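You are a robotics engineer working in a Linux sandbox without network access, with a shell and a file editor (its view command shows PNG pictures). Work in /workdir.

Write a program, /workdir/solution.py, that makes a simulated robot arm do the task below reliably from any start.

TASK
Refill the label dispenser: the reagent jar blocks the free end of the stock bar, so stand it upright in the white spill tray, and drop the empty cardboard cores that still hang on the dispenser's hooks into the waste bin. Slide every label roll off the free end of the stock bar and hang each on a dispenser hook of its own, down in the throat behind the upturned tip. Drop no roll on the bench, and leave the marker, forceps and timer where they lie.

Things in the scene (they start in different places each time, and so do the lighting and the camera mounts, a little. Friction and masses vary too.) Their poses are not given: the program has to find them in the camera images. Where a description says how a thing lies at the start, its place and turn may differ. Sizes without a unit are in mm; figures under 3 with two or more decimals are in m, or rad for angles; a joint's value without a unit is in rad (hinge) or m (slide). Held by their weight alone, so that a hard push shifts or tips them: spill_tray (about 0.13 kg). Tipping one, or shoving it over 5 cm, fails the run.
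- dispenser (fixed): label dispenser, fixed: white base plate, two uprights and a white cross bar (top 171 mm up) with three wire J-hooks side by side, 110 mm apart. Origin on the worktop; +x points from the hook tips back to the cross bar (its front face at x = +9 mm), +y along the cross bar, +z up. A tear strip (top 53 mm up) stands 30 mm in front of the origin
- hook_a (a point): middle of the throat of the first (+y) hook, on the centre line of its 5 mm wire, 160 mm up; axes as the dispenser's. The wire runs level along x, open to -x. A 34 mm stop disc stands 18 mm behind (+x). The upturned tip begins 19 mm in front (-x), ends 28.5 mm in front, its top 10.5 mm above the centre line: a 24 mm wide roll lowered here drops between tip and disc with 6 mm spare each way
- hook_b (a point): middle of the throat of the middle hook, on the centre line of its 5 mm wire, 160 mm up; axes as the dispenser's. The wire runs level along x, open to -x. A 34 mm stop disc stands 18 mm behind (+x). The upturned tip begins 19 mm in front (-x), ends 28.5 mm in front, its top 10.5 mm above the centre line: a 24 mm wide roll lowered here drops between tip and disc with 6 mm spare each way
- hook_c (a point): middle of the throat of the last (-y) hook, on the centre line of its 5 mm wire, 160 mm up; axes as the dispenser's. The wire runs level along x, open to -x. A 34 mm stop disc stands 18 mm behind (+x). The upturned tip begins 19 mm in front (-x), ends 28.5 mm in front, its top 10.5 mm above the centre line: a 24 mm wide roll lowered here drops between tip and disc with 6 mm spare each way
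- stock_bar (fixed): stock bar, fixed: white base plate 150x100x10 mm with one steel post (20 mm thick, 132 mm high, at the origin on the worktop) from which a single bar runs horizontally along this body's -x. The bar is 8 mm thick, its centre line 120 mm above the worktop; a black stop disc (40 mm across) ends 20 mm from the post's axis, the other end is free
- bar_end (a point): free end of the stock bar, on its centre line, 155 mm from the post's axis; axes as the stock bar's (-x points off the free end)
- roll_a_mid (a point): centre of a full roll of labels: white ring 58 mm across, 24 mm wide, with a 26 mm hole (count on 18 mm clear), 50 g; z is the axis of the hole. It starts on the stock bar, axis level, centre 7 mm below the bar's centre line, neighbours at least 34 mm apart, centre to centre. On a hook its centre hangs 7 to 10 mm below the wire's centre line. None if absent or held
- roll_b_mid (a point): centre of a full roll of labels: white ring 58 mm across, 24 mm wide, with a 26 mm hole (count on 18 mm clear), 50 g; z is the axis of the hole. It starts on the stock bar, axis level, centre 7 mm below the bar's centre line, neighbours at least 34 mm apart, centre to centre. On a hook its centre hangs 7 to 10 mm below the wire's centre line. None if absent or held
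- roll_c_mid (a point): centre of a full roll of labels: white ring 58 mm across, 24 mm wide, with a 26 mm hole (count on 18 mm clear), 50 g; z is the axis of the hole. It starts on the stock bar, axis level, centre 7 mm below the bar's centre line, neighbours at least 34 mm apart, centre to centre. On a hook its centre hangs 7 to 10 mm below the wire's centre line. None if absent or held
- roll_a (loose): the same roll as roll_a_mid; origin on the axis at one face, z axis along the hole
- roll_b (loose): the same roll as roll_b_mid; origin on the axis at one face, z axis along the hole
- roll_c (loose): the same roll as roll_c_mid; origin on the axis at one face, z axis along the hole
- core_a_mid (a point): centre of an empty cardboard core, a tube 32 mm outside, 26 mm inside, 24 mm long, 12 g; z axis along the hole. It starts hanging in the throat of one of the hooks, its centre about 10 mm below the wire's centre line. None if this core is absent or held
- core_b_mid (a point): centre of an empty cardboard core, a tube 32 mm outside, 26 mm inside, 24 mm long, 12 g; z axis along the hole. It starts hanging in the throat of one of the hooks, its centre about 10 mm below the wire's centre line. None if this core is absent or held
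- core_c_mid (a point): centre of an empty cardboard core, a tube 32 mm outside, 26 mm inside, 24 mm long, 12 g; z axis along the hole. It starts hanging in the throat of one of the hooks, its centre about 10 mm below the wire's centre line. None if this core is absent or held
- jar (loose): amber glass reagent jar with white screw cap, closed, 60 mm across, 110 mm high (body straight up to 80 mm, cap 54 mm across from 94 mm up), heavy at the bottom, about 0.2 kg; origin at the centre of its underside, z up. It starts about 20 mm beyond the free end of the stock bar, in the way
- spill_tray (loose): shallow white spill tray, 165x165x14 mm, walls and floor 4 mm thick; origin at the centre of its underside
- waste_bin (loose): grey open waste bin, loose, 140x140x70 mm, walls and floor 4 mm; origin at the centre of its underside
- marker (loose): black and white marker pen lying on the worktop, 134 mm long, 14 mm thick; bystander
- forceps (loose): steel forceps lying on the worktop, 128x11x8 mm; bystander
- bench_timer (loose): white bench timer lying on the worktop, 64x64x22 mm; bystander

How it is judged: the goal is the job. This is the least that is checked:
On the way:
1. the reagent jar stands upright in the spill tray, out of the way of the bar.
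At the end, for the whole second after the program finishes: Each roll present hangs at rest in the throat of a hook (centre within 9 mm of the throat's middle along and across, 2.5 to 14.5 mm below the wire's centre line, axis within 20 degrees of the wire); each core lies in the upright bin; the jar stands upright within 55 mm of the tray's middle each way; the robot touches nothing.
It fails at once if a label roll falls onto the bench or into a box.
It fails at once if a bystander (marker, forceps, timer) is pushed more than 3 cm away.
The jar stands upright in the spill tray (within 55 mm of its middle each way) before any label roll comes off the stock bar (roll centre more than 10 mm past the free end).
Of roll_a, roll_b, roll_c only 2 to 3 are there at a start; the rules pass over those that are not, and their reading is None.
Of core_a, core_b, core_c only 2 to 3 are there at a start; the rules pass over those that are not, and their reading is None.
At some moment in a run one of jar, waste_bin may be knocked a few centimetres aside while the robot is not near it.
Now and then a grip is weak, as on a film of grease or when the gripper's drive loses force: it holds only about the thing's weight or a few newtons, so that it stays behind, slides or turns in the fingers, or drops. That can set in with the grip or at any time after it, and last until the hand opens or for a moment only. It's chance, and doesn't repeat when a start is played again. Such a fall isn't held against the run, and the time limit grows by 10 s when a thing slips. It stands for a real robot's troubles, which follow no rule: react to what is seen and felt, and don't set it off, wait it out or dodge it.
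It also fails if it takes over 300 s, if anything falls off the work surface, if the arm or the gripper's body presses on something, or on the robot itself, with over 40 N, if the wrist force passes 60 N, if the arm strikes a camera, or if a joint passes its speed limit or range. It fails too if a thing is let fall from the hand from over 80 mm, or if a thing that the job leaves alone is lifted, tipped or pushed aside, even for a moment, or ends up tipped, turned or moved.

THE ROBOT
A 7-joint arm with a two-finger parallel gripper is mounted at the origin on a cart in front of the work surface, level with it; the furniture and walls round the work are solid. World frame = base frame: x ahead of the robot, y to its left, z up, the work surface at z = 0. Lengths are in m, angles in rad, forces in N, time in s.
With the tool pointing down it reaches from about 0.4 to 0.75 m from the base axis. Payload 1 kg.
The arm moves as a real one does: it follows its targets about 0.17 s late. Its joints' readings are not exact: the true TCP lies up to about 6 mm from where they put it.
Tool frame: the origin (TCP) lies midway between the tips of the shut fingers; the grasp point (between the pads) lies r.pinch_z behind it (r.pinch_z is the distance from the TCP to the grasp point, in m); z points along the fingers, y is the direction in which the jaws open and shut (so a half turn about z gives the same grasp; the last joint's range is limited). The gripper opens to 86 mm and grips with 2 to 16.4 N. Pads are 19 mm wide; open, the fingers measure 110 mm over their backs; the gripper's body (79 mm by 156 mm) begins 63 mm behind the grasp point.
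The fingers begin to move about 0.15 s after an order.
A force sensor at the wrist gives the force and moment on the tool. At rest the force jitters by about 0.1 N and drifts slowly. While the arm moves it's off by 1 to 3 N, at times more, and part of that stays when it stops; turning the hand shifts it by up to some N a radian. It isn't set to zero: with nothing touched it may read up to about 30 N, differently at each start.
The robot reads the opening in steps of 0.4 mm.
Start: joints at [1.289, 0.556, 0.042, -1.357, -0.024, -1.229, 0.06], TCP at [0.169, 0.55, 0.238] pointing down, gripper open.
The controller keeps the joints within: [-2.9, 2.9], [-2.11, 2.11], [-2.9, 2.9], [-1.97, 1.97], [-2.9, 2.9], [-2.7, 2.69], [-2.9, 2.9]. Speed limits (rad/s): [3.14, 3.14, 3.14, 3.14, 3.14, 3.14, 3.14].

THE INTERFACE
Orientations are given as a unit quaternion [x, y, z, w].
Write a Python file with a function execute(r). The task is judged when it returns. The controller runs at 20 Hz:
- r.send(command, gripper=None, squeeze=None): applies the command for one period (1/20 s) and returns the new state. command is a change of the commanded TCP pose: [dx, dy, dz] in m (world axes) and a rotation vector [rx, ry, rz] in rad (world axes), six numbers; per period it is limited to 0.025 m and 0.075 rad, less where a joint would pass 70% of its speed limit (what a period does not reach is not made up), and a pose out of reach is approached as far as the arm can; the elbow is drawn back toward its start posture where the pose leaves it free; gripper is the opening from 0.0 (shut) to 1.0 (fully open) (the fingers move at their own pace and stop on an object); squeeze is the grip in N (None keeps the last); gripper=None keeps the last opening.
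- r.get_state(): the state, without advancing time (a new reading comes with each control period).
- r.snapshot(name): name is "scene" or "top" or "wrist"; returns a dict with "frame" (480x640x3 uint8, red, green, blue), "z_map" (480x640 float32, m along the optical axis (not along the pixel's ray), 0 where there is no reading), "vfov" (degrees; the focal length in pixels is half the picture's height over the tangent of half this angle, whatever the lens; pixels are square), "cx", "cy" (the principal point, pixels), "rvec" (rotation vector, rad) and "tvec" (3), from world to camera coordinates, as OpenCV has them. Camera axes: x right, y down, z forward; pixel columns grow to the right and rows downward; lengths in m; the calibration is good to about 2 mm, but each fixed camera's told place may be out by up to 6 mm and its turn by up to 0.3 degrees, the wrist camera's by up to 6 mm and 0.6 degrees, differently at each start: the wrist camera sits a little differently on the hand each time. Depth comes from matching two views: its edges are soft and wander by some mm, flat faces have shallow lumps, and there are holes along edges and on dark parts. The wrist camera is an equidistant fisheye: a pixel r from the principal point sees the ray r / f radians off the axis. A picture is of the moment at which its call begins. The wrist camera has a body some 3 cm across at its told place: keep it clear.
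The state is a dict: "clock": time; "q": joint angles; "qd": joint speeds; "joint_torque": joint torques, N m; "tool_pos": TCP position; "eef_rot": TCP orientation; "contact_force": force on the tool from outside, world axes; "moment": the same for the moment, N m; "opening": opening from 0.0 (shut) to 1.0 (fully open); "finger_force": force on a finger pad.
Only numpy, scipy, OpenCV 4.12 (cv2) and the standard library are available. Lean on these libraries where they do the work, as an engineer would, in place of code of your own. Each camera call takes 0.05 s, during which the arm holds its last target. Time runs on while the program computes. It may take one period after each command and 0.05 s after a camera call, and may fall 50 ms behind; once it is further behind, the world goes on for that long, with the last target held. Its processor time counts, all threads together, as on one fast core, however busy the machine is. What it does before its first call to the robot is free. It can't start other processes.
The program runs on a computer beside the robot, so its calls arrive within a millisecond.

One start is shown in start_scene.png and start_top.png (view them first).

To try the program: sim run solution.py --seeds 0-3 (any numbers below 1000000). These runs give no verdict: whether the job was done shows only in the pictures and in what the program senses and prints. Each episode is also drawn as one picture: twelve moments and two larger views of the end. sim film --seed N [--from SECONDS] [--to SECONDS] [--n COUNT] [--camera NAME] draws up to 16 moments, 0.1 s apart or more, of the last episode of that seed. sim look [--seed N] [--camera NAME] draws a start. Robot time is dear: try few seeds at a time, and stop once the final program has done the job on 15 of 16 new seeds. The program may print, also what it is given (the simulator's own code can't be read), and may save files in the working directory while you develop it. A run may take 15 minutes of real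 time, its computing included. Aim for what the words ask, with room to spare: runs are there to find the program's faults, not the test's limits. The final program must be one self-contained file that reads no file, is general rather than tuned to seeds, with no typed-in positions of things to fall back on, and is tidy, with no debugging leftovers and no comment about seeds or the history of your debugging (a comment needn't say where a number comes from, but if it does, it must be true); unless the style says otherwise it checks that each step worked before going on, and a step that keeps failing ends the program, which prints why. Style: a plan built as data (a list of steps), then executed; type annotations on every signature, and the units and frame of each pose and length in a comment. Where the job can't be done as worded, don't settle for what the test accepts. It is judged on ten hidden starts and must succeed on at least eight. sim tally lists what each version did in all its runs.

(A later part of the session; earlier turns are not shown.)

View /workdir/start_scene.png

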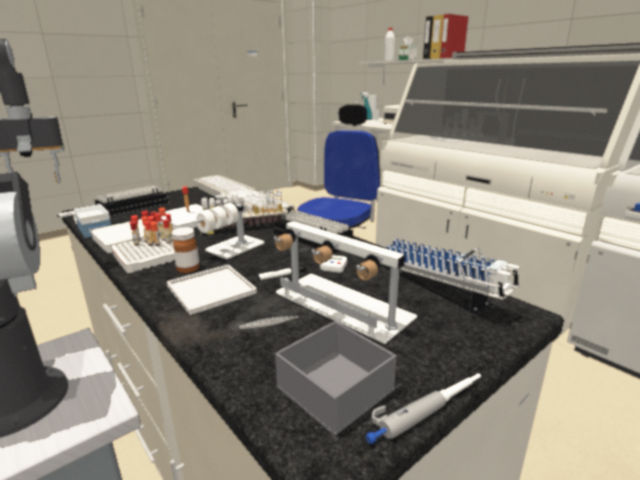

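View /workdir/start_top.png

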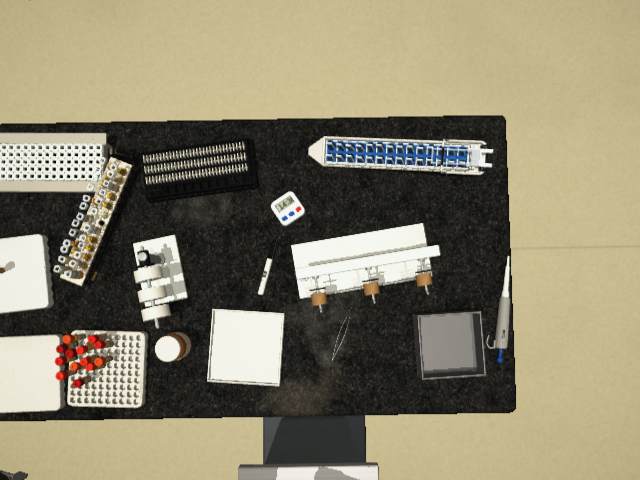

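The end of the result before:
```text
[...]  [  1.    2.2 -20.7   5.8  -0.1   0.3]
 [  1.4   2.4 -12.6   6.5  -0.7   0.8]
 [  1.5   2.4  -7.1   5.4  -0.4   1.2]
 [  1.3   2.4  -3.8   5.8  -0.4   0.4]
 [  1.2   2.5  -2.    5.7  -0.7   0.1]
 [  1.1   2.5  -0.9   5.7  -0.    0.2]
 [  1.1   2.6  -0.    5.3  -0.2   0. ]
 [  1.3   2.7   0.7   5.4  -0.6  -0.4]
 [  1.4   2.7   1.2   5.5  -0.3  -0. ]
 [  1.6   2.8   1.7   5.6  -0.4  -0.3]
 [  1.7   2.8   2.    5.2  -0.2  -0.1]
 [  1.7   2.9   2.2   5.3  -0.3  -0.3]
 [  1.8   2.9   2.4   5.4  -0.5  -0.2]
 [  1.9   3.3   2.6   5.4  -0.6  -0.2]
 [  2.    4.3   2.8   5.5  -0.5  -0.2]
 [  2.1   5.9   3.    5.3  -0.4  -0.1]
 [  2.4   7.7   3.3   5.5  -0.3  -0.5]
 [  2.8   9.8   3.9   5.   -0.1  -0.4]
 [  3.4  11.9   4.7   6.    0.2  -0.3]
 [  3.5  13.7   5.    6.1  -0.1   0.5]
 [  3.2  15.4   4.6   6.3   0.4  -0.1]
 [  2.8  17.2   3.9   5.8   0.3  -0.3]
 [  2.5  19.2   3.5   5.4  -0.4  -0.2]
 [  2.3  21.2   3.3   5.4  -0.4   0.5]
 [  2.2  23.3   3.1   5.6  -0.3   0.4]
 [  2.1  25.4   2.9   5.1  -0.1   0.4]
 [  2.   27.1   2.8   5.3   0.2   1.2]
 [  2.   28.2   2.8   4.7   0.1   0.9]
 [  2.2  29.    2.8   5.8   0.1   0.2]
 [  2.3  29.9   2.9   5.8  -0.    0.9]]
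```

```bash
cd /workdir; cat > solution.py <<'E'
"""Refill the label dispenser: jar into the tray, cores into the bin, rolls onto the hooks.

The top camera finds the furniture roughly; the wrist camera then measures each thing, and
each held thing, just before it matters. The job is a list of steps, each with its own check.

Lengths are in m, angles in rad, forces in N, times in s. Poses are in the world frame unless
a comment says otherwise. Frames:
  world   the robot's base: x ahead, y left, z up, worktop at z = 0
  hand    origin at the grasp point, x to the camera's side, y along the jaws' travel,
          z up the fingers to the wrist (pointing down with no yaw, it has the world's axes)
  thing   jar, roll or core: origin at its middle, x along its axis (the jar's towards the cap)
  hook    origin at the middle of the throat, on the wire's centre line, x towards the cross bar
  bar     origin where the stock bar's centre line meets the post's axis, -x off the free end
  tray, bin   origin at the centre of the underside, z up
"""
from __future__ import annotations

from dataclasses import dataclass
from functools import lru_cache, partial
from itertools import product
from typing import Any, Callable, Iterable, Sequence

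import cv2
import numpy as np
from scipy import ndimage
from scipy.optimize import least_squares
from scipy.spatial import cKDTree
from scipy.spatial.transform import RigidTransform as Pose
from scipy.spatial.transform import Rotation

Array = np.ndarray
Vector = Sequence[float] | Array
Template = Callable[[Array, Array], Array]  # (x, y) in m, in a thing's frame -> weight

# Arm and gripper
PERIOD = 0.05                    # s, one control period
SHOULDER = (0.0, 0.0, 0.282)     # m, world
WRIST = (0.0, 0.0, 0.298)        # m, hand frame
ARM_SPAN = (0.465, 0.785)        # m, usable distance from shoulder to wrist
MAX_TWIST = 2.0                  # rad, hand's yaw away from the arm's own direction
STROKE = 0.086                   # m, jaws fully open
SQUEEZE = 16.0                   # N
PAD_SIDE, PAD_TOP = 0.0093, 0.0155  # m, hand frame: x of a finger's side, z of a pad's upper end
FAST, CARRY, SLOW, CREEP = 0.35, 0.25, 0.08, 0.035  # m/s, peak speeds
TURN_RATE = 0.9                  # rad/s, peak
BUMP = 8.0                       # N, change of wrist force that stops a guarded move
TRAVEL_Z = 0.23                  # m, world: hand height at which the fingers clear everything
WORK_RADIUS = (0.44, 0.70)       # m from the base axis: where the hand can hover pointing down

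# Dispenser, m
HOOK_Z = 0.160                   # world
HOOK_YS = (0.110, 0.0, -0.110)   # along the cross bar from the middle hook
CROSS_BAR_X, CROSS_BAR_Z = 0.057, 0.011  # hook frame: middle of the cross bar's top face
THREAD_Z = 0.004                 # hook frame: a hole centred here clears both wire and tip
OFF_HOOK_X = -0.055              # hook frame: a ring centred here is clear of the tip
HANG_Z = -0.008                  # hook frame: centre of a hanging roll

# Stock bar, m
BAR_Z = 0.120                    # world
BAR_END_X = -0.155               # bar frame
BAR_HANG_Z = -0.007              # bar frame: centre of a hanging roll

FLOOR = 0.004                    # m, thickness of the floors of tray and bin
CELL = 0.003                     # m, cell of the plan-view grids
ATTEMPTS = 4


class StepError(Exception):
    """Something went wrong that another attempt may put right."""


class Blocked(StepError):
    """A guarded move met resistance."""


# ------------------------------------------------------------------ geometry

def pose(x: float = 0.0, y: float = 0.0, z: float = 0.0,
         yaw: float = 0.0, pitch: float = 0.0) -> Pose:
    """Shift in m, then yaw and pitch in rad; positive pitch leans z towards +x."""
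    return Pose.from_components([x, y, z], Rotation.from_euler("ZY", [yaw, pitch]))


def axis_of(frame: Pose) -> Array:
    return frame.as_matrix()[:3, 0]


def yaw_of(frame: Pose) -> float:
    """Heading in rad, taken from the y axis so that pitch does not disturb it."""
    side = frame.as_matrix()[:3, 1]
    return float(np.arctan2(-side[0], side[1]))


def bearing(point: Vector) -> float:
    """Direction in rad of a world point, seen from the base."""
    return float(np.arctan2(point[1], point[0]))


def wrapped(angle: float) -> float:
    return float((angle + np.pi) % (2 * np.pi) - np.pi)


def at_height(frame: Pose, z: float) -> Pose:
    """The same pose with its origin at world height z, m."""
    return pose(z=z - frame.translation[2]) * frame


def box_distance(points: Array, low: Vector, high: Vector) -> Array:
    """Signed distance in m from each point to an axis-aligned box."""
    beyond = np.maximum(np.subtract(low, points), np.subtract(points, high))
    return np.linalg.norm(np.maximum(beyond, 0), axis=1) + np.minimum(beyond.max(axis=1), 0)


def midrange(values: Array) -> float:
    return float(np.percentile(values, [1, 99]).mean())


@dataclass(frozen=True)
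class Shape:
    """A body of revolution; rings are (x from, x to, inner radius, outer radius), m."""
    name: str
    rings: tuple[tuple[float, float, float, float], ...]

    @property
    def radius(self) -> float:
        return max(ring[3] for ring in self.rings)

    @property
    def half_length(self) -> float:
        return max(ring[1] for ring in self.rings)

    def distance(self, points: Array) -> Array:
        """Signed distance in m of points, given in the thing's frame, from the surface."""
        section = np.column_stack([points[:, 0], np.hypot(points[:, 1], points[:, 2])])
        return np.min([box_distance(section, (x0, inner or -1.0), (x1, outer))
                       for x0, x1, inner, outer in self.rings], axis=0)


ROLL = Shape("roll", ((-0.012, 0.012, 0.013, 0.029),))
CORE = Shape("core", ((-0.012, 0.012, 0.013, 0.016),))
JAR = Shape("jar", ((-0.055, 0.028, 0.0, 0.030), (0.0, 0.055, 0.0, 0.024),
                    (0.039, 0.055, 0.0, 0.027)))
UPRIGHT = pose(pitch=-np.pi / 2)  # turns a thing's axis to point up


def hand_distance(points: Array, gap: float) -> Array:
    """Distance in m of hand-frame points from the hand and its straight way in, jaws gap m apart."""
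    mirrored = np.column_stack([np.abs(points[:, :2]), points[:, 2]])
    finger = box_distance(mirrored, (-1, gap / 2, -0.0115), (0.0095, gap / 2 + 0.012, 1))
    body = box_distance(mirrored, (-1, -1, 0.063), (0.040, 0.078, 1))
    camera = box_distance(points, (0.0, 0.0, 0.115), (0.085, 0.040, 1))
    wrist = box_distance(mirrored, (-1, -1, 0.170), (0.070, 0.090, 1))
    return np.min([finger, body, camera, wrist], axis=0)


def reachable(hand: Pose) -> bool:
    wrist = hand.apply(WRIST)
    return bool(ARM_SPAN[0] < np.linalg.norm(wrist - SHOULDER) < ARM_SPAN[1]
                and abs(wrapped(yaw_of(hand) - bearing(wrist))) < MAX_TWIST)


def roomiest(options: Iterable[tuple[float, Pose]], obstacles: Array, gap: float,
             purpose: str) -> Pose:
    """The reachable hand pose with the most room, less its penalty (m of room it must be worth).

    Obstacles are world points; gap is the jaws' opening in m.
    """
    ample, least, stray_points = 0.012, 0.002, 4
    sample = obstacles[::max(1, len(obstacles) // 8000)]
    best, best_score = None, -np.inf
    for penalty, hand in sorted(options, key=lambda option: option[0]):
        if ample - penalty <= best_score:
            break
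        if reachable(hand):
            distances = np.append(hand_distance(hand.inv().apply(sample), gap),
                                  [ample] * (stray_points + 1))
            room = np.partition(distances, stray_points)[stray_points]
            if room > least and room - penalty > best_score:
                best, best_score = hand, room - penalty
    if best is None:
        raise StepError(f"no room or reach to {purpose}")
    return best


# ------------------------------------------------------------------ perception

@dataclass(frozen=True)
class Cloud:
    xyz: Array  # m, world frame unless made by seen_from
    hsv: Array  # OpenCV's 8-bit hue, saturation and value

    def __len__(self) -> int:
        return len(self.xyz)

    def __getitem__(self, keep: Array) -> Cloud:
        return Cloud(self.xyz[keep], self.hsv[keep])

    def seen_from(self, frame: Pose) -> Cloud:
        return Cloud(frame.inv().apply(self.xyz), self.hsv)

    def within(self, low: Vector, high: Vector) -> Cloud:
        return self[((self.xyz > low) & (self.xyz < high)).all(axis=1)]

    def layer(self, low: float, high: float) -> Cloud:
        return self[(self.xyz[:, 2] > low) & (self.xyz[:, 2] < high)]

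    def near(self, point: Vector, radius: float) -> Cloud:
        """Points within radius m of a point in space, or of a place (x, y) in plan view."""
        return self[np.linalg.norm(self.xyz[:, :len(point)] - point, axis=1) < radius]

    def pale(self) -> Cloud:
        return self[(self.hsv[:, 1] < 75) & (self.hsv[:, 2] > 80)]

    def brown(self) -> Cloud:
        hue, saturation, value = self.hsv.T
        return self[(hue > 7) & (hue < 25) & (saturation > 85) & (value > 35)]


def enough(cloud: Cloud, what: str, count: int = 30) -> Array:
    if len(cloud) < count:
        raise StepError(f"cannot see {what}")
    return cloud.xyz


@lru_cache
def pixel_rays(vfov: float, cx: float, cy: float, fisheye: bool) -> Array:
    """Each pixel's ray in the camera frame, scaled to unit depth."""
    focal = 240 / np.tan(np.radians(vfov) / 2)
    rows, columns = np.mgrid[:480, :640]
    x, y = (columns - cx) / focal, (rows - cy) / focal
    angle = np.hypot(x, y) + 1e-9
    scale = np.tan(angle) / angle if fisheye else 1.0
    return np.dstack([x * scale, y * scale, np.ones_like(x)])


def to_cloud(picture: dict[str, Any], depth: Array, keep: Array, fisheye: bool) -> Cloud:
    rays = pixel_rays(picture["vfov"], picture["cx"], picture["cy"], fisheye)
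    camera = Pose.from_components(picture["tvec"], Rotation.from_rotvec(picture["rvec"])).inv()
    return Cloud(camera.apply(rays[keep] * depth[keep, None]),
                 cv2.cvtColor(picture["frame"], cv2.COLOR_RGB2HSV)[keep])


def top_cloud(robot: Any) -> Cloud:
    """The bench within the arm's reach from the top camera, levelled on the dark worktop."""
    pictures = [robot.snapshot("top") for _ in range(3)]
    depths = np.array([picture["z_map"] for picture in pictures])
    readings = (depths > 0).sum(axis=0)
    cloud = to_cloud(pictures[0], depths.sum(axis=0) / np.maximum(readings, 1), readings > 0, False)
    cloud = cloud.near((0, 0), 0.85).layer(-0.03, 0.2)
    worktop = enough(cloud[cloud.hsv[:, 2] < 70].layer(-0.02, 0.02), "the worktop")
    return Cloud(cloud.xyz - [0, 0, np.median(worktop[:, 2])], cloud.hsv)


def wrist_cloud(robot: Any) -> Cloud:
    """The wrist camera's points, without those smeared across depth edges."""
    picture = robot.snapshot("wrist")
    depth = picture["z_map"]
    window = np.ones((3, 3), np.uint8)
    spread = cv2.dilate(depth, window) - cv2.erode(np.where(depth > 0, depth, np.inf), window)
    return to_cloud(picture, depth, (depth > 0.06) & (depth < 0.6) & (spread < 0.04 * depth), True)


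def camera_error(cloud: Cloud) -> Array:
    """How far the wrist camera misplaces the open fingers; cloud and result (m) in the hand frame."""
    fingers = cloud.within((-0.02, -0.062, -0.02), (0.02, 0.062, 0.035))
    pads = fingers[fingers.hsv[:, 1] > 120]
    top = np.percentile(enough(pads, "the finger pads", 500)[:, 2], 90)
    sides = fingers[fingers.hsv[:, 1] <= 120].layer(top - 0.020, top - 0.006)
    side = np.median(enough(sides, "the fingers")[:, 0])
    faces = enough(pads.within((side - 0.015, -1, top - 0.020), (side - 0.003, 1, top - 0.005)),
                   "the pads' faces")[:, 1]
    middle = (np.median(faces[faces > 0]) + np.median(faces[faces < 0])) / 2
    return np.array([side - PAD_SIDE, middle, top - PAD_TOP])


def plan_view(points: Array, centre: Vector, span: float) -> tuple[Array, Array]:
    """Occupancy grid span m each way from centre (x, y), and the coordinates (m) of its cells."""
    edges = np.arange(-span, span + CELL, CELL)
    counts = np.histogram2d(points[:, 0] - centre[0], points[:, 1] - centre[1], (edges, edges))[0]
    grid = cv2.morphologyEx(np.float32(counts > 0), cv2.MORPH_CLOSE, np.ones((3, 3)))
    return grid, np.add.outer(edges[:-1] + CELL / 2, np.asarray(centre[:2]))


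def rectangle(x: Array, y: Array, half_x: float, half_y: float) -> Array:
    return 1.0 * ((np.abs(x) < half_x) & (np.abs(y) < half_y))


@dataclass(frozen=True)
class Footprint:
    """How a thing looks from above within a band of heights."""
    name: str
    heights: tuple[float, float]  # m, world
    pale: bool
    template: Template            # positive where it fills the band, negative round it
    size: float                   # m, radius of the template
    turn: float                   # rad, yaw searched each way
    least_score: float

    def find(self, cloud: Cloud, centre: Vector, span: float) -> Pose | None:
        """Its pose on the worktop, within about span m of the world place centre (x, y)."""
        band = cloud.layer(*self.heights)
        grid, cells = plan_view((band.pale() if self.pale else band).xyz, centre, span + self.size)
        half = int(self.size / CELL)
        x, y = np.mgrid[-half:half + 1, -half:half + 1] * CELL
        best, best_score = None, self.least_score
        for yaw in np.linspace(-self.turn, self.turn, 1 + 2 * int(self.turn / 0.045)):
            cos, sin = np.cos(yaw), np.sin(yaw)
            weights = np.float32(self.template(cos * x + sin * y, cos * y - sin * x))
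            scores = cv2.matchTemplate(grid, weights / weights[weights > 0].sum(), cv2.TM_CCORR)
            _, score, _, (column, row) = cv2.minMaxLoc(scores)
            if score > best_score:
                best = pose(cells[row + half, 0], cells[column + half, 1], yaw=yaw)
                best_score = score
        return best

    def require(self, cloud: Cloud, centre: Vector, span: float) -> Pose:
        found = self.find(cloud, centre, span)
        if found is None:
            raise StepError(f"cannot find the {self.name}")
        return found


CROSS_BAR_PRINT = Footprint(
    "dispenser", (0.155, 0.190), False,
    lambda x, y: 2 * rectangle(x, y, 0.011, 0.150) - rectangle(x, y, 0.020, 0.170),
    0.175, 0.7, 0.4)
STOCK_PRINT = Footprint(
    "stock bar", (0.100, 0.152), False,
    lambda x, y: (rectangle(x + 0.067, y, 0.088, 0.005) + 1.3 * rectangle(x + 0.067, y, 0.088, 0.030)
                  - rectangle(x + 0.067, y, 0.105, 0.055)),
    0.185, 0.7, 0.3)
CAP_PRINT = Footprint(
    "jar", (0.098, 0.124), True,
    lambda x, y: 2.0 * (np.hypot(x, y) < 0.027) - (np.hypot(x, y) < 0.040),
    0.042, 0.0, 0.6)
TRAY_PRINT = Footprint(
    "tray", (-0.010, 0.022), True,
    lambda x, y: 2 * rectangle(x, y, 0.0825, 0.0825) - rectangle(x, y, 0.100, 0.100),
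    0.142, np.pi / 4, 0.45)
BIN_PRINT = Footprint(
    "bin", (0.035, 0.085), False,
    lambda x, y: (1.3 * (rectangle(x, y, 0.072, 0.072) - rectangle(x, y, 0.063, 0.063))
                  - 0.3 * rectangle(x, y, 0.085, 0.085)),
    0.121, np.pi / 4, 0.25)


def fit_shape(shape: Shape, cloud: Cloud, guesses: Iterable[Pose]) -> tuple[Pose, float]:
    """The thing's best-fitting pose in the cloud's frame, and the share of points it explains."""
    points = enough(cloud, f"the {shape.name}", 100)[::max(1, len(cloud) // 500)]

    def residuals(change: Array, local: Array) -> Array:
        moved = Rotation.from_euler("ZY", change[3:]).apply(local - change[:3], inverse=True)
        return np.concatenate([shape.distance(moved), change * 0.002])

    fits = []
    for guess in guesses:
        local, change = guess.inv().apply(points), np.zeros(5)
        for scale in (0.004, 0.001):
            result = least_squares(residuals, change, args=(local,), loss="cauchy", f_scale=scale,
                                   x_scale=[1, 1, 1, 30, 30], max_nfev=20, ftol=1e-4)
            change = result.x
        fits.append((result.cost, guess * pose(*change), np.mean(np.abs(result.fun[:-5]) < 0.002)))
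    return min(fits, key=lambda fit: fit[0])[1:]


def fit_line(cloud: Cloud, guess: Pose, x_range: tuple[float, float],
             half_widths: Sequence[float], what: str) -> Pose:
    """Slide and turn guess until its x axis lies along the top of a long level part.

    x_range and the ever narrower search half_widths are in m, in the guess's frame.
    """
    half_height = 0.010
    for half_width in half_widths:
        points = enough(cloud.seen_from(guess).within((x_range[0], -half_width, -half_height),
                                                      (x_range[1], half_width, half_height)), what)
        slope, offset = np.polyfit(points[:, 0], points[:, 1], 1)
        guess = guess * pose(0, offset, np.median(points[:, 2]), np.arctan(slope))
        half_height = 0.003
    return guess


def fit_bar(cloud: Cloud, guess: Pose) -> Pose:
    """The stock bar's frame, from the bar's upper side and the top of the post."""
    cloud = cloud.near(guess.translation, 0.2).pale()
    top = pose(z=0.003)  # typical height of the bar's visible side above its centre line
    bar = fit_line(cloud, guess * top, (BAR_END_X - 0.005, 0.04), (0.022, 0.014, 0.008, 0.006),
                   "the stock bar") * top.inv()
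    post = cloud.seen_from(bar).within((-0.03, -0.008, 0.010), (0.03, 0.008, 0.0145))
    return bar * pose(np.median(enough(post, "the stock bar's post")[:, 0]))


def rolls_on_bar(cloud: Cloud, bar: Pose) -> list[Pose]:
    """Rough poses of the rolls on the bar, from the free end inwards."""
    tops = cloud.near(bar.translation, 0.2).seen_from(bar).pale().within(
        (BAR_END_X - 0.02, -0.010, 0.016), (-0.018, 0.010, 0.030))
    along = np.sort(tops.xyz[:, 0])
    runs = [run for run in np.split(along, np.flatnonzero(np.diff(along) > 0.002) + 1) if len(run)]
    width = 2 * ROLL.half_length
    return [bar * pose(run[0] + (place + 0.5) * width, 0, BAR_HANG_Z)
            for run in runs for place in range(round(np.ptp(run) / width))]


def fit_hooks(cloud: Cloud, middle_hook: Pose) -> list[Pose]:
    """The three hook frames, from the cross bar's top face."""
    to_top = pose(CROSS_BAR_X, 0, CROSS_BAR_Z, np.pi / 2)
    cloud = cloud.layer(HOOK_Z - 0.01, HOOK_Z + 0.03).pale()
    top = fit_line(cloud, middle_hook * to_top, (-0.17, 0.17), (0.028, 0.018, 0.013),
                   "the cross bar")
    face = enough(cloud.seen_from(top).within((-0.18, -0.008, -0.004), (0.18, 0.008, 0.004)),
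                  "the cross bar")
    middle_hook = top * pose(midrange(face[:, 0])) * to_top.inv()
    return [fit_hook(cloud, middle_hook * pose(y=y)) for y in HOOK_YS]


def fit_hook(cloud: Cloud, guess: Pose) -> Pose:
    """One hook's frame: x and z from the cross bar behind it, y from its wire."""
    local = cloud.near(guess.translation, 0.1).seen_from(guess).pale()
    face = local.within((CROSS_BAR_X - 0.018, -0.03, 0.003), (CROSS_BAR_X + 0.018, 0.03, 0.02))
    top = np.median(enough(face, "the cross bar")[:, 2])
    face = face.layer(top - 0.002, top + 0.002)
    x, z = midrange(face.xyz[:, 0]) - CROSS_BAR_X, top - CROSS_BAR_Z
    wire = local.within((x - 0.018, -0.012, z - 0.002), (x + 0.040, 0.012, z + 0.005))
    return guess * pose(x, np.median(enough(wire, "the hook's wire", 15)[:, 1]), z)


def hanging_on(cloud: Cloud, hook: Pose, shape: Shape) -> Pose | None:
    """Pose of the roll or core on a hook, if there is one."""
    local = cloud.near(hook.translation, 0.07).seen_from(hook)
    if shape is CORE:
        ring = local.brown().within((-0.042, -0.02, -0.02), (0.018, 0.02, 0.022))
    else:
        ring = local.pale().within((-0.045, -0.035, -0.02), (0.0175, 0.035, 0.04))
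    off_wire = ring[np.abs(ring.xyz[:, 1]) > 0.005]
    if len(off_wire) < 150:
        return None
    fit, share = fit_shape(shape, ring, [pose(np.median(off_wire.xyz[:, 0]), 0, HANG_Z)])
    return hook * fit if share > 0.5 else None


def in_throat(roll: Pose, hook: Pose) -> bool:
    local = hook.inv() * roll
    x, y, z = local.translation
    return bool(abs(x) < 0.0075 and abs(y) < 0.006 and -0.0135 < z < -0.004
                and abs(axis_of(local)[0]) > np.cos(0.25))


def fit_loose(shape: Shape, cloud: Cloud) -> tuple[Pose, float]:
    """Fit a thing that may stand on its end or lie any way round."""
    x, y = midrange(cloud.xyz[:, 0]), midrange(cloud.xyz[:, 1])
    top = np.percentile(cloud.xyz[:, 2], 97)
    headings = np.arange(0, 2 * np.pi if shape is JAR else np.pi, np.pi / 4)
    return fit_shape(shape, cloud, [pose(x, y, top - shape.half_length) * UPRIGHT]
                     + [pose(x, y, top - shape.radius, yaw) for yaw in headings])


def blobs(cloud: Cloud, least_area: float) -> list[Cloud]:
    """The cloud's separate patches in plan view that cover least_area m^2, largest first."""
    if not len(cloud):
        return []
    cells = ((cloud.xyz[:, :2] - cloud.xyz[:, :2].min(axis=0)) / CELL).astype(int)
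    grid = np.zeros(cells.max(axis=0) + 1, bool)
    grid[tuple(cells.T)] = True
    labels, _ = ndimage.label(ndimage.binary_dilation(grid))
    areas = np.bincount(labels[grid]) * CELL ** 2
    return [cloud[labels[tuple(cells.T)] == label]
            for label in np.argsort(-areas) if areas[label] > least_area]


# ------------------------------------------------------------------ arm

class Arm:
    """Straight-line motion of the hand, the gripper, and the camera on the hand."""

    def __init__(self, robot: Any) -> None:
        self.robot = robot
        self.state = robot.get_state()
        self.hand_in_tool = Pose.from_components([0, 0, -robot.pinch_z],
                                                 Rotation.from_euler("x", np.pi))
        self.goal = self.hand           # where the commands sent so far lead
        self.gap_order = STROKE         # m
        self.held: Shape | None = None
        self.grip = pose()              # the held thing, hand frame
        self.camera_error = np.zeros(3)  # m, hand frame

    @property
    def hand(self) -> Pose:
        return Pose.from_components(self.state["tool_pos"],
                                    Rotation.from_quat(self.state["eef_rot"])) * self.hand_in_tool

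    @property
    def gap(self) -> float:
        """The jaws' opening, m."""
        return self.state["opening"] * STROKE

    def tick(self, goal: Pose) -> None:
        """One control period towards a nearby goal; raises if the held thing has gone."""
        old, new = (hand * self.hand_in_tool.inv() for hand in (self.goal, goal))
        change = np.concatenate([new.translation - old.translation,
                                 (new.rotation * old.rotation.inv()).as_rotvec()])
        self.state = self.robot.send(change, gripper=self.gap_order / STROKE, squeeze=SQUEEZE)
        self.goal = goal
        if self.held and self.gap < 1.5 * self.held.radius:
            name, self.held = self.held.name, None
            raise StepError(f"the {name} slipped out of the fingers")

    def path_to(self, goal: Pose, speed: float) -> list[Pose]:
        start = self.goal
        shift = goal.translation - start.translation
        turn = (goal.rotation * start.rotation.inv()).as_rotvec()
        duration = np.pi / 2 * max(np.linalg.norm(shift) / speed, np.linalg.norm(turn) / TURN_RATE,
                                   0.55 * np.sqrt(np.linalg.norm(shift)))
        phases = np.linspace(0, np.pi, 3 + int(duration / PERIOD))[1:]
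        shares = (1 - np.cos(phases))[:, None] / 2
        return list(Pose.from_components(start.translation + shares * shift,
                                         Rotation.from_rotvec(shares * turn) * start.rotation))

    def move(self, goal: Pose, speed: float = FAST, guarded: bool = False,
             tolerance: float = 0.003) -> None:
        """Go to goal and come to rest within tolerance m of it; a guarded move stops at a bump."""
        force = self.state["contact_force"]

        def step(target: Pose) -> None:
            self.tick(target)
            if guarded and np.linalg.norm(self.state["contact_force"] - force) > BUMP:
                for back in np.linspace(0, 1, 3)[1:]:
                    here = self.hand.translation
                    self.tick(pose(*back * (here - self.goal.translation)) * self.goal)
                raise Blocked("the hand met resistance")

        for _ in range(5):
            for target in self.path_to(goal, speed):
                step(target)
            for _ in range(30):
                before = self.state["tool_pos"]
                step(goal)
                if np.linalg.norm(self.state["tool_pos"] - before) < 0.12 * tolerance:
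                    break
            miss = goal.inv() * self.hand
            if np.linalg.norm(miss.translation) < tolerance and miss.rotation.magnitude() < 0.01:
                return
            self.goal = self.hand
        if np.linalg.norm(miss.translation) > 0.004:
            raise StepError("the arm cannot reach its target")

    def sweep(self, *waypoints: Pose, speed: float = FAST) -> None:
        """Pass by the waypoints without waiting for the arm to catch up."""
        for waypoint in waypoints:
            for target in self.path_to(waypoint, speed):
                self.tick(target)

    def travel(self, goal: Pose) -> None:
        """Go up, then across, to a goal above everything."""
        if self.goal.translation[2] < TRAVEL_Z - 0.015:
            self.sweep(at_height(self.goal, TRAVEL_Z))
        self.move(goal)

    def hover(self, place: Vector, z: float = TRAVEL_Z) -> None:
        """Point straight down from world height z, as nearly over a world place as reach allows."""
        heading, radius = bearing(place), np.clip(np.hypot(place[0], place[1]), *WORK_RADIUS)
        self.travel(pose(yaw=heading) * pose(radius, 0, z))

    def set_gap(self, gap: float) -> None:
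        """Drive the jaws towards gap m and wait until they stop."""
        self.gap_order = gap
        for count in range(40):
            before = self.gap
            self.tick(self.goal)
            if count > 5 and abs(self.gap - before) < 0.0002:
                break

    def release(self, gap: float) -> None:
        self.held = None
        self.set_gap(gap)

    def grasp(self, shape: Shape, thing: Pose, hand: Pose, gap: float, run_in: float) -> None:
        """Come down the last run_in m of the hand's own axis, jaws gap m apart, and grip."""
        self.gap_order = gap
        self.move(hand * pose(z=run_in))
        self.move(hand, SLOW, guarded=True, tolerance=0.0015)
        self.set_gap(0.0)
        if not -0.009 < self.gap - 2 * shape.radius < 0.005:
            raise StepError(f"the jaws closed to {self.gap * 1000:.0f} mm, not on the {shape.name}")
        self.held, self.grip = shape, self.hand.inv() * thing

    def back_off(self) -> None:
        """Open an empty hand and draw it back along its own axis to travel height."""
        if self.held is None:
            self.set_gap(min(STROKE, max(self.gap + 0.015, self.gap_order)))
            rise = TRAVEL_Z - self.goal.translation[2]
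            if rise > 0.015:
                self.sweep(self.goal * pose(z=min(rise, 0.12)), speed=CARRY)

    def holding_at(self, thing: Pose) -> Pose:
        """The hand pose that puts the held thing at a world pose."""
        return thing * self.grip.inv()

    def calibrate(self) -> None:
        self.camera_error = camera_error(wrist_cloud(self.robot).seen_from(self.hand))

    def look(self) -> Cloud:
        """What the wrist camera sees, corrected for its mounting, without the hand itself."""
        cloud = wrist_cloud(self.robot)
        cloud = Cloud(cloud.xyz - self.hand.rotation.apply(self.camera_error), cloud.hsv)
        x, y, z = cloud.seen_from(self.hand).xyz.T
        beside_jaw = np.abs(y) - self.gap / 2
        fingers = (np.abs(x) < 0.016) & (beside_jaw > -0.002) & (beside_jaw < 0.02) & (z > -0.02)
        body = (np.abs(x) < 0.06) & (np.abs(y) < 0.11) & (z > 0.048)
        return cloud[~(fingers | body)]

    def measure_grip(self, cloud: Cloud) -> bool:
        """Find the held thing in the fingers anew; says whether it has slid or turned."""
        shape, old = self.held, self.grip
        local = cloud.near(self.hand.translation, 0.1).seen_from(self.hand)
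        local = local[shape.distance(old.inv().apply(local.xyz)) < 0.015]
        local = local.brown() if shape is CORE else local
        fit, share = fit_shape(shape, local, [old])
        if share < 0.7:
            turns = [pose(*old.translation, pitch=pitch) * Pose.from_rotation(old.rotation)
                     for pitch in (-0.5, 0.5)]
            fit, share = fit_shape(shape, local, [fit] + turns)
        if share < 0.35:
            raise StepError(f"cannot make out the {shape.name} in the fingers")
        axis = axis_of(fit)
        self.grip = pose(*fit.translation, pitch=np.arctan2(-axis[2], axis[0]))
        return bool(np.linalg.norm(fit.translation - old.translation) > 0.004
                    or axis @ axis_of(old) < np.cos(0.12))


# ------------------------------------------------------------------ the job

class Job:
    """What is known about the bench, and the actions and checks that the plan is made of."""

    def __init__(self, robot: Any) -> None:
        self.arm = Arm(robot)
        self.jar = self.tray = self.bin = self.bar = pose()  # all set by the survey
        self.hooks: list[Pose] = []
        self.clutter = cKDTree(np.zeros((1, 3)))  # low things on the bench at the start, world
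        self.roll_count = 0
        self.cored_hooks: list[int] = []
        self.filled_hooks: set[int] = set()
        self.hook_in_use: int | None = None       # has been offered a roll, not yet confirmed

    # ---- survey

    def survey_from_above(self) -> None:
        self.arm.calibrate()
        cloud = top_cloud(self.arm.robot)
        bench = (float(np.mean(WORK_RADIUS)), 0.0), 0.42
        self.jar = CAP_PRINT.require(cloud, *bench) * pose(z=JAR.half_length) * UPRIGHT
        cloud = cloud[np.linalg.norm(cloud.xyz[:, :2] - self.jar.translation[:2], axis=1) > 0.038]
        self.tray = TRAY_PRINT.require(cloud, *bench)
        self.bin = BIN_PRINT.require(cloud, *bench)
        self.bar = STOCK_PRINT.require(cloud, *bench) * pose(z=BAR_Z)
        cross_bar = CROSS_BAR_PRINT.require(cloud, *bench)
        self.hooks = [cross_bar * pose(-CROSS_BAR_X, y, HOOK_Z) for y in HOOK_YS]
        self.clutter = cKDTree(cloud.layer(0.012, 0.09).xyz)

    def view_bar(self) -> tuple[Cloud, list[Pose]]:
        self.arm.travel(at_height(self.bar * pose(-0.13), TRAVEL_Z))
        cloud = self.arm.look()
        self.bar = fit_bar(cloud, self.bar)
        return cloud, rolls_on_bar(cloud, self.bar)

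    def view_dispenser(self) -> Cloud:
        self.arm.travel(self.hooks[1] * pose(-0.045, 0, 0.12))
        cloud = self.arm.look()
        self.hooks = fit_hooks(cloud, self.hooks[1])
        return cloud

    def view_hook(self, index: int) -> Cloud:
        self.arm.travel(at_height(self.hooks[index] * pose(-0.02), TRAVEL_Z))
        cloud = self.arm.look()
        self.hooks[index] = fit_hook(cloud, self.hooks[index])
        return cloud

    def view_bin(self) -> Cloud:
        self.arm.hover(self.bin.translation)
        cloud = self.arm.look()
        self.bin = BIN_PRINT.require(cloud, self.bin.translation, 0.1)
        return cloud

    def view_tray(self) -> Cloud:
        self.arm.hover(self.tray.translation, TRAVEL_Z + 0.03)
        cloud = self.arm.look()
        self.tray = TRAY_PRINT.require(cloud, self.tray.translation, 0.05)
        return cloud

    def count_rolls(self) -> None:
        self.roll_count = len(self.view_bar()[1])
        if not 0 < self.roll_count <= len(self.hooks):
            raise StepError(f"counted {self.roll_count} rolls on the stock bar")

    def count_cores(self) -> None:
        cloud = self.view_dispenser()
        self.cored_hooks = [index for index, hook in enumerate(self.hooks)
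                            if hanging_on(cloud, hook, CORE) is not None]

    # ---- things that have fallen

    def loose_points(self, cloud: Cloud, shape: Shape) -> Cloud:
        """Low points that may belong to a fallen thing of this shape."""
        cloud = cloud.layer(0.008 if shape is CORE else 0.017, 0.085)
        cloud = {CORE: cloud.brown(), ROLL: cloud.pale(), JAR: cloud}[shape]
        from_bin = np.abs(cloud.seen_from(self.bin).xyz[:, :2]).max(axis=1)
        keep = from_bin > 0.075 if shape is CORE else np.abs(from_bin - 0.068) > 0.009
        if shape is not JAR:
            keep &= JAR.distance(cloud.seen_from(self.jar).xyz) > 0.008
        if shape is not CORE:
            keep &= self.clutter.query(cloud.xyz, distance_upper_bound=0.02)[0] > 0.012
        return cloud[keep]

    def find_fallen(self, shape: Shape) -> tuple[Pose, Cloud]:
        """Search the bench; gives the thing's pose and the close view it was measured in."""
        places = [self.hooks[1] * pose(-0.1), self.bar * pose(BAR_END_X, -0.1),
                  self.hooks[2] * pose(-0.05), self.bar * pose(-0.05), self.hooks[0] * pose(0.1, 0.1)]
        for place in places:
            self.arm.hover(place.translation, TRAVEL_Z + 0.07)
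            cloud = self.arm.look()
            if (bin_now := BIN_PRINT.find(cloud, self.bin.translation, 0.08)) is not None:
                self.bin = bin_now
            for blob in blobs(self.loose_points(cloud, shape), 0.7 * shape.radius ** 2)[:4]:
                if len(blob) < 100:
                    continue
                thing, share = fit_loose(shape, blob)
                if share > 0.7:
                    self.arm.hover(pose(yaw=bearing(thing.translation)).apply([-0.04, 0, 0])
                                   + thing.translation)
                    cloud = self.arm.look()
                    near = self.loose_points(cloud, shape).near(
                        thing.translation, np.hypot(shape.radius, shape.half_length) + 0.012)
                    enough(near, f"the fallen {shape.name} from close by", 100)
                    return fit_loose(shape, near)[0], cloud
        raise StepError(f"cannot find the fallen {shape.name}")

    def pick_up(self, shape: Shape, thing: Pose, cloud: Cloud, spots: Sequence[tuple[float, float]],
                usable: Callable[[Pose], bool]) -> None:
        """Grip a free-standing thing across its diameter and lift it a little.

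        spots are (penalty, x of the grasp point in the thing's frame), both m; usable says
        whether a grip (the thing in the hand frame) will do for what follows.
        """
        axis = axis_of(thing)
        ahead = bearing(thing.translation)
        if abs(axis[2]) > 0.95:
            yaws = ahead + np.radians(np.arange(-105, 106, 15))
        else:
            yaws = bearing(axis) + np.array([0, np.pi])
        options = []
        for (penalty, along), yaw, pitch in product(spots, yaws, np.radians(np.arange(-60, 61, 5))):
            x, y, z = thing.apply([along, 0, 0])
            tip_drop = 0.0115 * np.cos(pitch) + 0.0095 * abs(np.sin(pitch))
            hand = pose(x, y, max(z, self.floor_under(cloud, thing) + tip_drop + 0.004), yaw, pitch) \
                if False else pose(x, y, max(z, floor + tip_drop + 0.004), yaw, pitch)
        raise NotImplementedError
E
```

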